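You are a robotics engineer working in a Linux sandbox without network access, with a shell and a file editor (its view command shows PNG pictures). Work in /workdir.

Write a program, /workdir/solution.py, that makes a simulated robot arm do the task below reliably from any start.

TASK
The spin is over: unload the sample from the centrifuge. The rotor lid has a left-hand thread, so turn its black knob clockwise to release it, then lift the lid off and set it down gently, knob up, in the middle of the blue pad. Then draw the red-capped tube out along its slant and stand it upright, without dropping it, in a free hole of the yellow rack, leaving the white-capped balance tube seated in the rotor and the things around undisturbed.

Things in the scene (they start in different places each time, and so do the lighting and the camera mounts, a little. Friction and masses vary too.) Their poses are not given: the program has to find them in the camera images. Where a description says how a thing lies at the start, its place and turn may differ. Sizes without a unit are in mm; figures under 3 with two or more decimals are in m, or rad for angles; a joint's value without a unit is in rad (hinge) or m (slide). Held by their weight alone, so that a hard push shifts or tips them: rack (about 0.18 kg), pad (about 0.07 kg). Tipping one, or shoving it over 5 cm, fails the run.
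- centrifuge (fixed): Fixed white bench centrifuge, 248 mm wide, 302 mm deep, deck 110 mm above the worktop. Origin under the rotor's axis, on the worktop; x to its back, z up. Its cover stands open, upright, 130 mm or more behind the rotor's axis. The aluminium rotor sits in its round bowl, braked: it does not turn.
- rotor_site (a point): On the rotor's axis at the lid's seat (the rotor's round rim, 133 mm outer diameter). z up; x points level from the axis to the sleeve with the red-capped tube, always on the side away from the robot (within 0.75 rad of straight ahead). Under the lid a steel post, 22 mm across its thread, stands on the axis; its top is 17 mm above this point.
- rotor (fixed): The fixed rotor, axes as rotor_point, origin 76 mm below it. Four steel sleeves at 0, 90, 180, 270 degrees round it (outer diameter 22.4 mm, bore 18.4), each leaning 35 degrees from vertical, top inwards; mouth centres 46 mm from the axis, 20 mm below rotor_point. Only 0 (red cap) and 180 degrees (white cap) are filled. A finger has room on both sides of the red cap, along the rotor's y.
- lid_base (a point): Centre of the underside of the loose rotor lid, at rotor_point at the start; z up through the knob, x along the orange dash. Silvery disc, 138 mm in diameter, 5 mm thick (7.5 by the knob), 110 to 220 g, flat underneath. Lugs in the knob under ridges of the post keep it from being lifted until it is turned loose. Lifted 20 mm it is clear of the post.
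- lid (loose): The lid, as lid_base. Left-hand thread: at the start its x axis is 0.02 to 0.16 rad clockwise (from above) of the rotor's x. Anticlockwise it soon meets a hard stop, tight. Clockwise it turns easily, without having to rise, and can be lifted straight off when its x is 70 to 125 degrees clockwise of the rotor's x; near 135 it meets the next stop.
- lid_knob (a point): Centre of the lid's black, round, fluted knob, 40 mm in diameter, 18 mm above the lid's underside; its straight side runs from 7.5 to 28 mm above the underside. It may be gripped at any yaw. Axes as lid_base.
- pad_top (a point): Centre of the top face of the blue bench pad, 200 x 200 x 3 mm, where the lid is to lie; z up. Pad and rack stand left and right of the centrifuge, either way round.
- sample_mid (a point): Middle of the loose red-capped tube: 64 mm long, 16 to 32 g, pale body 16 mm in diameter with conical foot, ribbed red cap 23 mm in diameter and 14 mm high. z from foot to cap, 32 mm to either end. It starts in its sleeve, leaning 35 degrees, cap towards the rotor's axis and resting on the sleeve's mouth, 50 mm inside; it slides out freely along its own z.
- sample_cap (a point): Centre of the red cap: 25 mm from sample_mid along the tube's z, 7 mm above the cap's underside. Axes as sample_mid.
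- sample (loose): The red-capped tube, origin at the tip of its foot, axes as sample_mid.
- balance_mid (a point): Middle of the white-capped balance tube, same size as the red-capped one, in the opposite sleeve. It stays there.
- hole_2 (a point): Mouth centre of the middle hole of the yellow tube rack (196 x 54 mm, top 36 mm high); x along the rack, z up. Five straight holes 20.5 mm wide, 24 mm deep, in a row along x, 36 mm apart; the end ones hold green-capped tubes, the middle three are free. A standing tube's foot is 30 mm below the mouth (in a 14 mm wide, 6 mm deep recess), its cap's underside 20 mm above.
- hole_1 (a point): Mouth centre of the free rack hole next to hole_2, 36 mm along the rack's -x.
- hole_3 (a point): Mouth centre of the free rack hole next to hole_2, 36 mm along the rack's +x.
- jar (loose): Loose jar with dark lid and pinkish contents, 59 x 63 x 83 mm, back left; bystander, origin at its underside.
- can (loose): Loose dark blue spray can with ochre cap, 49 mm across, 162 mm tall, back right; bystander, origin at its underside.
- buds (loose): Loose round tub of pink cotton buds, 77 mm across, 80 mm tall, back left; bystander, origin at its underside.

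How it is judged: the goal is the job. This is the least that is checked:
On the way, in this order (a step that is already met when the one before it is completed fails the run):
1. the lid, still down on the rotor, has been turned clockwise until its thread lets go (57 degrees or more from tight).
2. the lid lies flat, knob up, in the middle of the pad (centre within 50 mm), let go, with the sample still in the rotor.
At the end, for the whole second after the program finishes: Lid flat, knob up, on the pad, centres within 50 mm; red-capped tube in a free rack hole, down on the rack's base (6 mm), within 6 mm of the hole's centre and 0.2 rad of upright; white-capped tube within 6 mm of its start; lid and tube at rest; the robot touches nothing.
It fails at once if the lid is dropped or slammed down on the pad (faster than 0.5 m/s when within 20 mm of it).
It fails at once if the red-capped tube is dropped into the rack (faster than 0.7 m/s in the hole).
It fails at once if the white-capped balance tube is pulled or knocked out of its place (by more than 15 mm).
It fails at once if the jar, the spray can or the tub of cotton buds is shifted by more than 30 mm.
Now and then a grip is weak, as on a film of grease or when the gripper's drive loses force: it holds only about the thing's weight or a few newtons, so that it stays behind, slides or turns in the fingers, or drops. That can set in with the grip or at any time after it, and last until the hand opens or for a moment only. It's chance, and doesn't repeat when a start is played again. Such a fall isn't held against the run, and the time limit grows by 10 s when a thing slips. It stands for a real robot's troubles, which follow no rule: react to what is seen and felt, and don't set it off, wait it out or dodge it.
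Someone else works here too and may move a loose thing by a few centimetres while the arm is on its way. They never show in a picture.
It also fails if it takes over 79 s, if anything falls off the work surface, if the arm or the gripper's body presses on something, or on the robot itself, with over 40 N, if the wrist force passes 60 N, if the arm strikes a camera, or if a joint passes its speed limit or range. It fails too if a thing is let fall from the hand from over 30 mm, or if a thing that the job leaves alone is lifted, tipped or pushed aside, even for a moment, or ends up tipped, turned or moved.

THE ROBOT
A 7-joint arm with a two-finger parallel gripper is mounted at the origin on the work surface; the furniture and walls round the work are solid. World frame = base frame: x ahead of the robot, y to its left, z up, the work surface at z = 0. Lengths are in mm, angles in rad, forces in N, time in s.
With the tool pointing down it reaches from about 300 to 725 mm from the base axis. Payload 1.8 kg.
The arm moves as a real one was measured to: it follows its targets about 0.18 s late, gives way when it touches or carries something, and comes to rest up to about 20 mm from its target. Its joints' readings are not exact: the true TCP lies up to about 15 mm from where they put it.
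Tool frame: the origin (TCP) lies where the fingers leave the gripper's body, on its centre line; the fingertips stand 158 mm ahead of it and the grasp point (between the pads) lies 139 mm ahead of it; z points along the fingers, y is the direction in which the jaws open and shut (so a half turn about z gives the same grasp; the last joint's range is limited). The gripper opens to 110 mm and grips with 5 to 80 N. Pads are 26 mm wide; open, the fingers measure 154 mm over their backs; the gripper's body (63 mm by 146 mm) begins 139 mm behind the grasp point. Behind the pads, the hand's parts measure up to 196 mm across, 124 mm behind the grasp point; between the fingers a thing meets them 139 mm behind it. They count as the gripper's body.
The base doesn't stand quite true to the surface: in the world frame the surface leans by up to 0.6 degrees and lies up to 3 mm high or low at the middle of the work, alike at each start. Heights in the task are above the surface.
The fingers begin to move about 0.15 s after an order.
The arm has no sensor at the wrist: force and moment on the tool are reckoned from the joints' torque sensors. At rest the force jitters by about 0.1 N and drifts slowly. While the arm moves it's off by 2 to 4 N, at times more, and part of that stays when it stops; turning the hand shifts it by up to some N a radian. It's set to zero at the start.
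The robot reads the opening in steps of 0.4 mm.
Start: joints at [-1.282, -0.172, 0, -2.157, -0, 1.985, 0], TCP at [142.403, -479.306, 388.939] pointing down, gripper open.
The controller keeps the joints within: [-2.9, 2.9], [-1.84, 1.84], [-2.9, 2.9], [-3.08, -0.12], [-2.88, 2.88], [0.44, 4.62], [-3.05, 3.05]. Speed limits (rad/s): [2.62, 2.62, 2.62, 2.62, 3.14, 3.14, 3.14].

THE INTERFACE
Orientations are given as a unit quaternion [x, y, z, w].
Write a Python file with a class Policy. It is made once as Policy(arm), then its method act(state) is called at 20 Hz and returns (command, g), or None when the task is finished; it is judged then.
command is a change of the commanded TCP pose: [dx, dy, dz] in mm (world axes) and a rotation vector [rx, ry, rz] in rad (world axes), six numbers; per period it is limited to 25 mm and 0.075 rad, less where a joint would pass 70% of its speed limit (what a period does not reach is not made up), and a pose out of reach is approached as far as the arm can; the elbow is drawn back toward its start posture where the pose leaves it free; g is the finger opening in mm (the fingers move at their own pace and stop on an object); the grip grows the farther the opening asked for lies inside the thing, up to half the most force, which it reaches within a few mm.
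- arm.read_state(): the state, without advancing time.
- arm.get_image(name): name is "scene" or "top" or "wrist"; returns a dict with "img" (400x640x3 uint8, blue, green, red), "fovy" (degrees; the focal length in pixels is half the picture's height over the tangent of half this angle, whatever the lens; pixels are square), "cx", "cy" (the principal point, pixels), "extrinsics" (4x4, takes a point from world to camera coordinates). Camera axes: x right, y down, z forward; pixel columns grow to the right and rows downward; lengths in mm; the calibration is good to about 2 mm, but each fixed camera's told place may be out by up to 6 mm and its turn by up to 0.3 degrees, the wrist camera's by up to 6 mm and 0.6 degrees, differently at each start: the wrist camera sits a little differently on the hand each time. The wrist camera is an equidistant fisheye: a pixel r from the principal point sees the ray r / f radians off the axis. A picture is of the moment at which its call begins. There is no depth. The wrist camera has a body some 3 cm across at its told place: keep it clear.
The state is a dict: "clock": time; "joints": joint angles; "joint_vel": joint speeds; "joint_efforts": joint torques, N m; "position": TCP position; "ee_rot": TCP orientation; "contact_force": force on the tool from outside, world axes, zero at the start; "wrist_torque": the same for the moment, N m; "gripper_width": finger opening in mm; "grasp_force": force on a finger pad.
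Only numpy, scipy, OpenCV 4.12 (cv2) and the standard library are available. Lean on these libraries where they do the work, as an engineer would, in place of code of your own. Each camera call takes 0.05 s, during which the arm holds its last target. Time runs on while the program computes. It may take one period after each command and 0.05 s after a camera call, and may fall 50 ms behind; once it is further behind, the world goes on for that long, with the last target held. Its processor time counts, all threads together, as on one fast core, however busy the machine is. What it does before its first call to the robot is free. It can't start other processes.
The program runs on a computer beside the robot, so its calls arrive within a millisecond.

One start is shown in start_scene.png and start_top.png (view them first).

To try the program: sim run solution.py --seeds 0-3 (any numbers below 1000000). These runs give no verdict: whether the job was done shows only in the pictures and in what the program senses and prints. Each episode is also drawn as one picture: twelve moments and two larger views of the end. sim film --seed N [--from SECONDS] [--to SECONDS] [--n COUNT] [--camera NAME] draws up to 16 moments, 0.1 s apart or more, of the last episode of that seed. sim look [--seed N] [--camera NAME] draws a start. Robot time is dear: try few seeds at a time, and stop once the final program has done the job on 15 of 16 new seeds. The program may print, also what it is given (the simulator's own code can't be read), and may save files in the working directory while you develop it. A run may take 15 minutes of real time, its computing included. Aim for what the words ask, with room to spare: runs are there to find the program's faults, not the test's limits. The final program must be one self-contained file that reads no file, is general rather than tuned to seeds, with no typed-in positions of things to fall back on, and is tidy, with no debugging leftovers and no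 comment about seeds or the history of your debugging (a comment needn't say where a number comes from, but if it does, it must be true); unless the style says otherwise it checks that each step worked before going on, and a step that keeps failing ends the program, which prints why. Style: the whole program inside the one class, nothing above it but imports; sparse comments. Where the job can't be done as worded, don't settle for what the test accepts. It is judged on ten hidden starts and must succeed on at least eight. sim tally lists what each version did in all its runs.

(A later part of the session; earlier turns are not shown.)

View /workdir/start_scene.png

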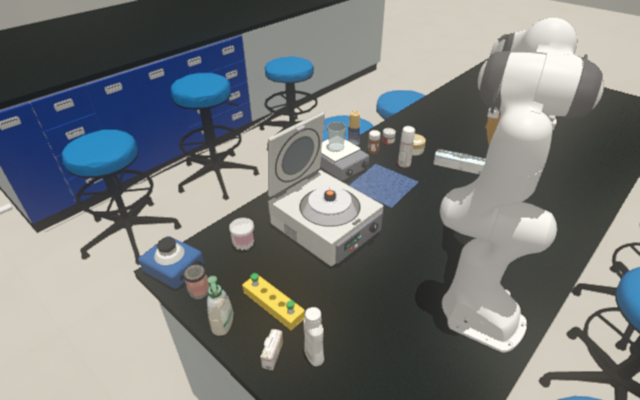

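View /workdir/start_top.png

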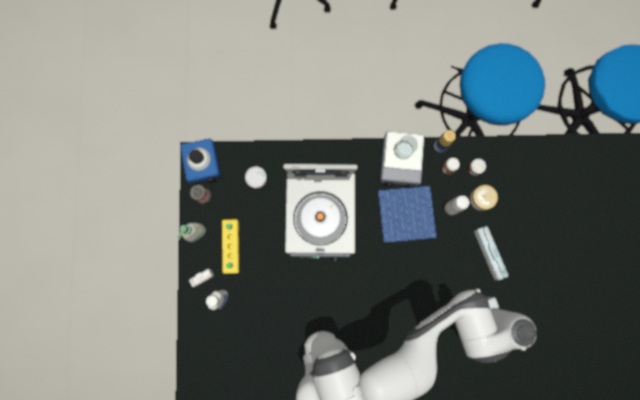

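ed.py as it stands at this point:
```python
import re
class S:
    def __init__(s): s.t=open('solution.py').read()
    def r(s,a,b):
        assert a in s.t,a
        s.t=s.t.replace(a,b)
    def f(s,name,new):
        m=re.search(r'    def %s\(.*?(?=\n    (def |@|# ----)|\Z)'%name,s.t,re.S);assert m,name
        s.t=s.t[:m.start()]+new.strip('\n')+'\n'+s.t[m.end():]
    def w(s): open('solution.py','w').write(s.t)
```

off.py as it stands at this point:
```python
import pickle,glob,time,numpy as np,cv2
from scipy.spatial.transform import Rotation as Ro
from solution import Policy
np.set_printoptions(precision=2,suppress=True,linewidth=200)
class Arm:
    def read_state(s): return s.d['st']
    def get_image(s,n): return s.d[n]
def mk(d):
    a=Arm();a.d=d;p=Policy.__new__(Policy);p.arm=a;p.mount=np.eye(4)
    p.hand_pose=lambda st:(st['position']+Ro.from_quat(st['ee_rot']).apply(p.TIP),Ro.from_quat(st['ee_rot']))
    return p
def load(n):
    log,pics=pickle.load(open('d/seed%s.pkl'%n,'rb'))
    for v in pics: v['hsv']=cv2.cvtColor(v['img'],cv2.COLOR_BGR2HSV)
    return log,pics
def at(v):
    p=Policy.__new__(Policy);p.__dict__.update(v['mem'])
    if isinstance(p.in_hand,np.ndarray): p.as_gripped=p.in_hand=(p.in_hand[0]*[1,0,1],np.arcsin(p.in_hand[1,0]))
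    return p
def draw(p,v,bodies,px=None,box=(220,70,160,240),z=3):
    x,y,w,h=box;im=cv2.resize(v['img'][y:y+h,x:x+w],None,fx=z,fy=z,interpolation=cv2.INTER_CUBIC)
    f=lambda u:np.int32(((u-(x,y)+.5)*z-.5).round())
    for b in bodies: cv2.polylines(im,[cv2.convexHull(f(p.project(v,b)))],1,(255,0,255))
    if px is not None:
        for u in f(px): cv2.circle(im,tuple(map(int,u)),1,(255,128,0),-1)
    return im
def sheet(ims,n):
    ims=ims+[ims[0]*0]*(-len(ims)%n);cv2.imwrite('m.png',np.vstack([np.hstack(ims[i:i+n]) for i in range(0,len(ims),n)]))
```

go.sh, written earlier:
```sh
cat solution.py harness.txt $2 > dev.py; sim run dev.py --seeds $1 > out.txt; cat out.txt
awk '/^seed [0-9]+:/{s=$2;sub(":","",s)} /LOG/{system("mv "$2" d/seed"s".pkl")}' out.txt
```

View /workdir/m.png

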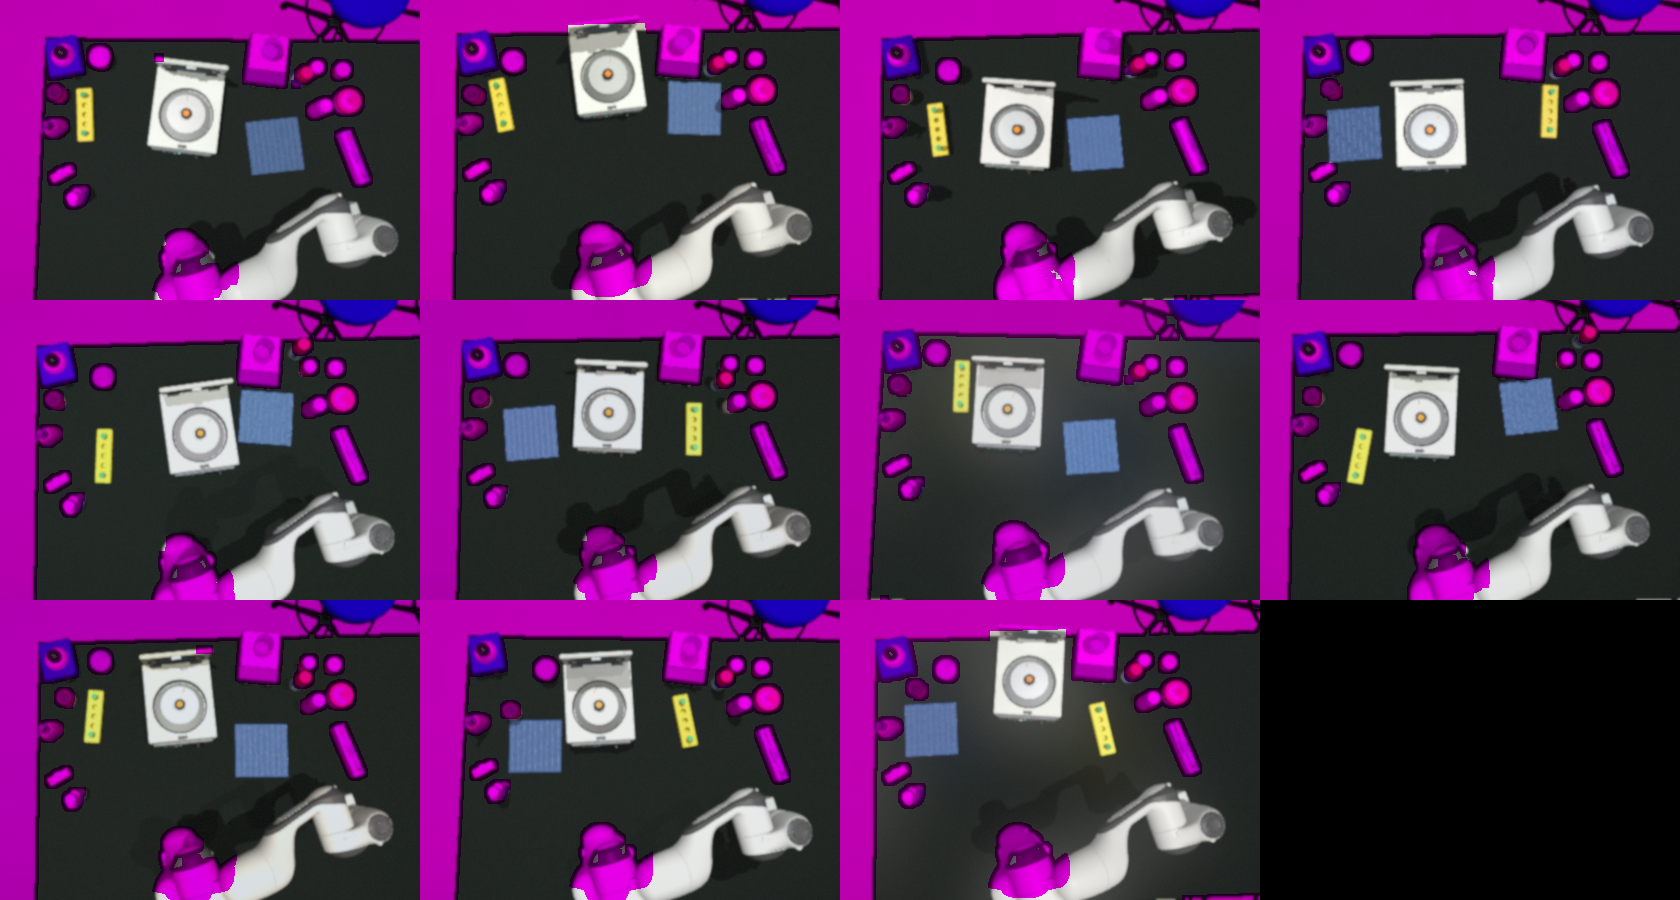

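```bash
cd /workdir; python3 - <<'E'
from ed import *
s=S()
s.r("[90, 60, 120, 150, 30, 0, -30, -60, -90, -120]","[90, -90, 60, -60, 120, -120, 150, 30, -30, 0]")
s.r("RED = ((172, 150, 45), (9,","RED = ((172, 150, 45), (11,")
s.w()
from off import *
log,pics=pickle.load(open('d/p1.pkl','rb'));p=mk(pics[0]);a=p.look('scene');b=p.look('top')
for u,w in (((213,279),(185,231)),((314,313),(213,300)),((408,130),(463,203)),((354,115),(447,137))):
    z=min(range(50,300),key=lambda z:np.linalg.norm(p.on_level(a,np.array(u),z)-p.on_level(b,np.array(w),z)));print(z,p.on_level(a,np.array(u),z),p.on_level(b,np.array(w),z))
E
sh go.sh 1,6,9,11
```

```text
212 [[442.41 485.19 212.  ]] [[448.16 491.3  212.  ]]
185 [[212.12 391.3  185.  ]] [[215.59 393.86 185.  ]]
124 [[ 528.31 -501.8   124.  ]] [[ 558.81 -483.95  124.  ]]
128 [[ 760.56 -462.32  128.  ]] [[ 802.35 -433.07  128.  ]]
seed 1: ran (43.95 s)
  peaks (forces smoothed over 0.04 s; joint_speed as a share of its limit): {'wrist_N': 5.03, 'joint_speed': 0.59}
  printed:
    26.9 s: the fingers have no firm hold of the cap.
    LOG d/r_41687.pkl seat [636.8 -26.5 133.4] pad [ 518.2 -365.4   -1.4    3.1] rack [554.4 378.4  38.1   0.2] mount [ 5.2 -4.1  1.3]
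seed 6: ran (40.3 s)
  peaks (forces smoothed over 0.04 s; joint_speed as a share of its limit): {'wrist_N': 8.06, 'joint_speed': 0.61}
  printed:
    LOG d/r_69627.pkl seat [515.6  54.7 133.2] pad [ 389.9 -271.6   -2.1    0.1] rack [621.1 230.5  37.8   3.1] mount [-0.2 -3.5  5.2]
seed 9: ran (39.65 s)
  peaks (forces smoothed over 0.04 s; joint_speed as a share of its limit): {'wrist_N': 5.47, 'joint_speed': 0.43}; upsets: ['rack was moved 22 mm at 31.5 s']
  printed:
    LOG d/r_23445.pkl seat [536.5  32.1 134.7] pad [401.4 280.7   0.6   1.6] rack [ 473.2 -311.9   32.6    0.2] mount [-1.3 -2.1  2.5]
seed 11: ran (39.65 s)
  peaks (forces smoothed over 0.04 s; joint_speed as a share of its limit): {'wrist_N': 6.2, 'joint_speed': 0.55}
  printed:
    LOG d/r_17150.pkl seat [547.3 113.4 134.1] pad [ 407.  -378.5   -2.1    3.1] rack [530.1 359.2  38.1   0. ] mount [ 0.4 -5.7 -2.3]
seed 1 drawn, picture: /workdir/pics/film_21_1.png
seed 6 drawn, picture: /workdir/pics/film_21_6.png
seed 9 drawn, picture: /workdir/pics/film_21_9.png
seed 11 drawn, picture: /workdir/pics/film_21_11.png
4 run
```

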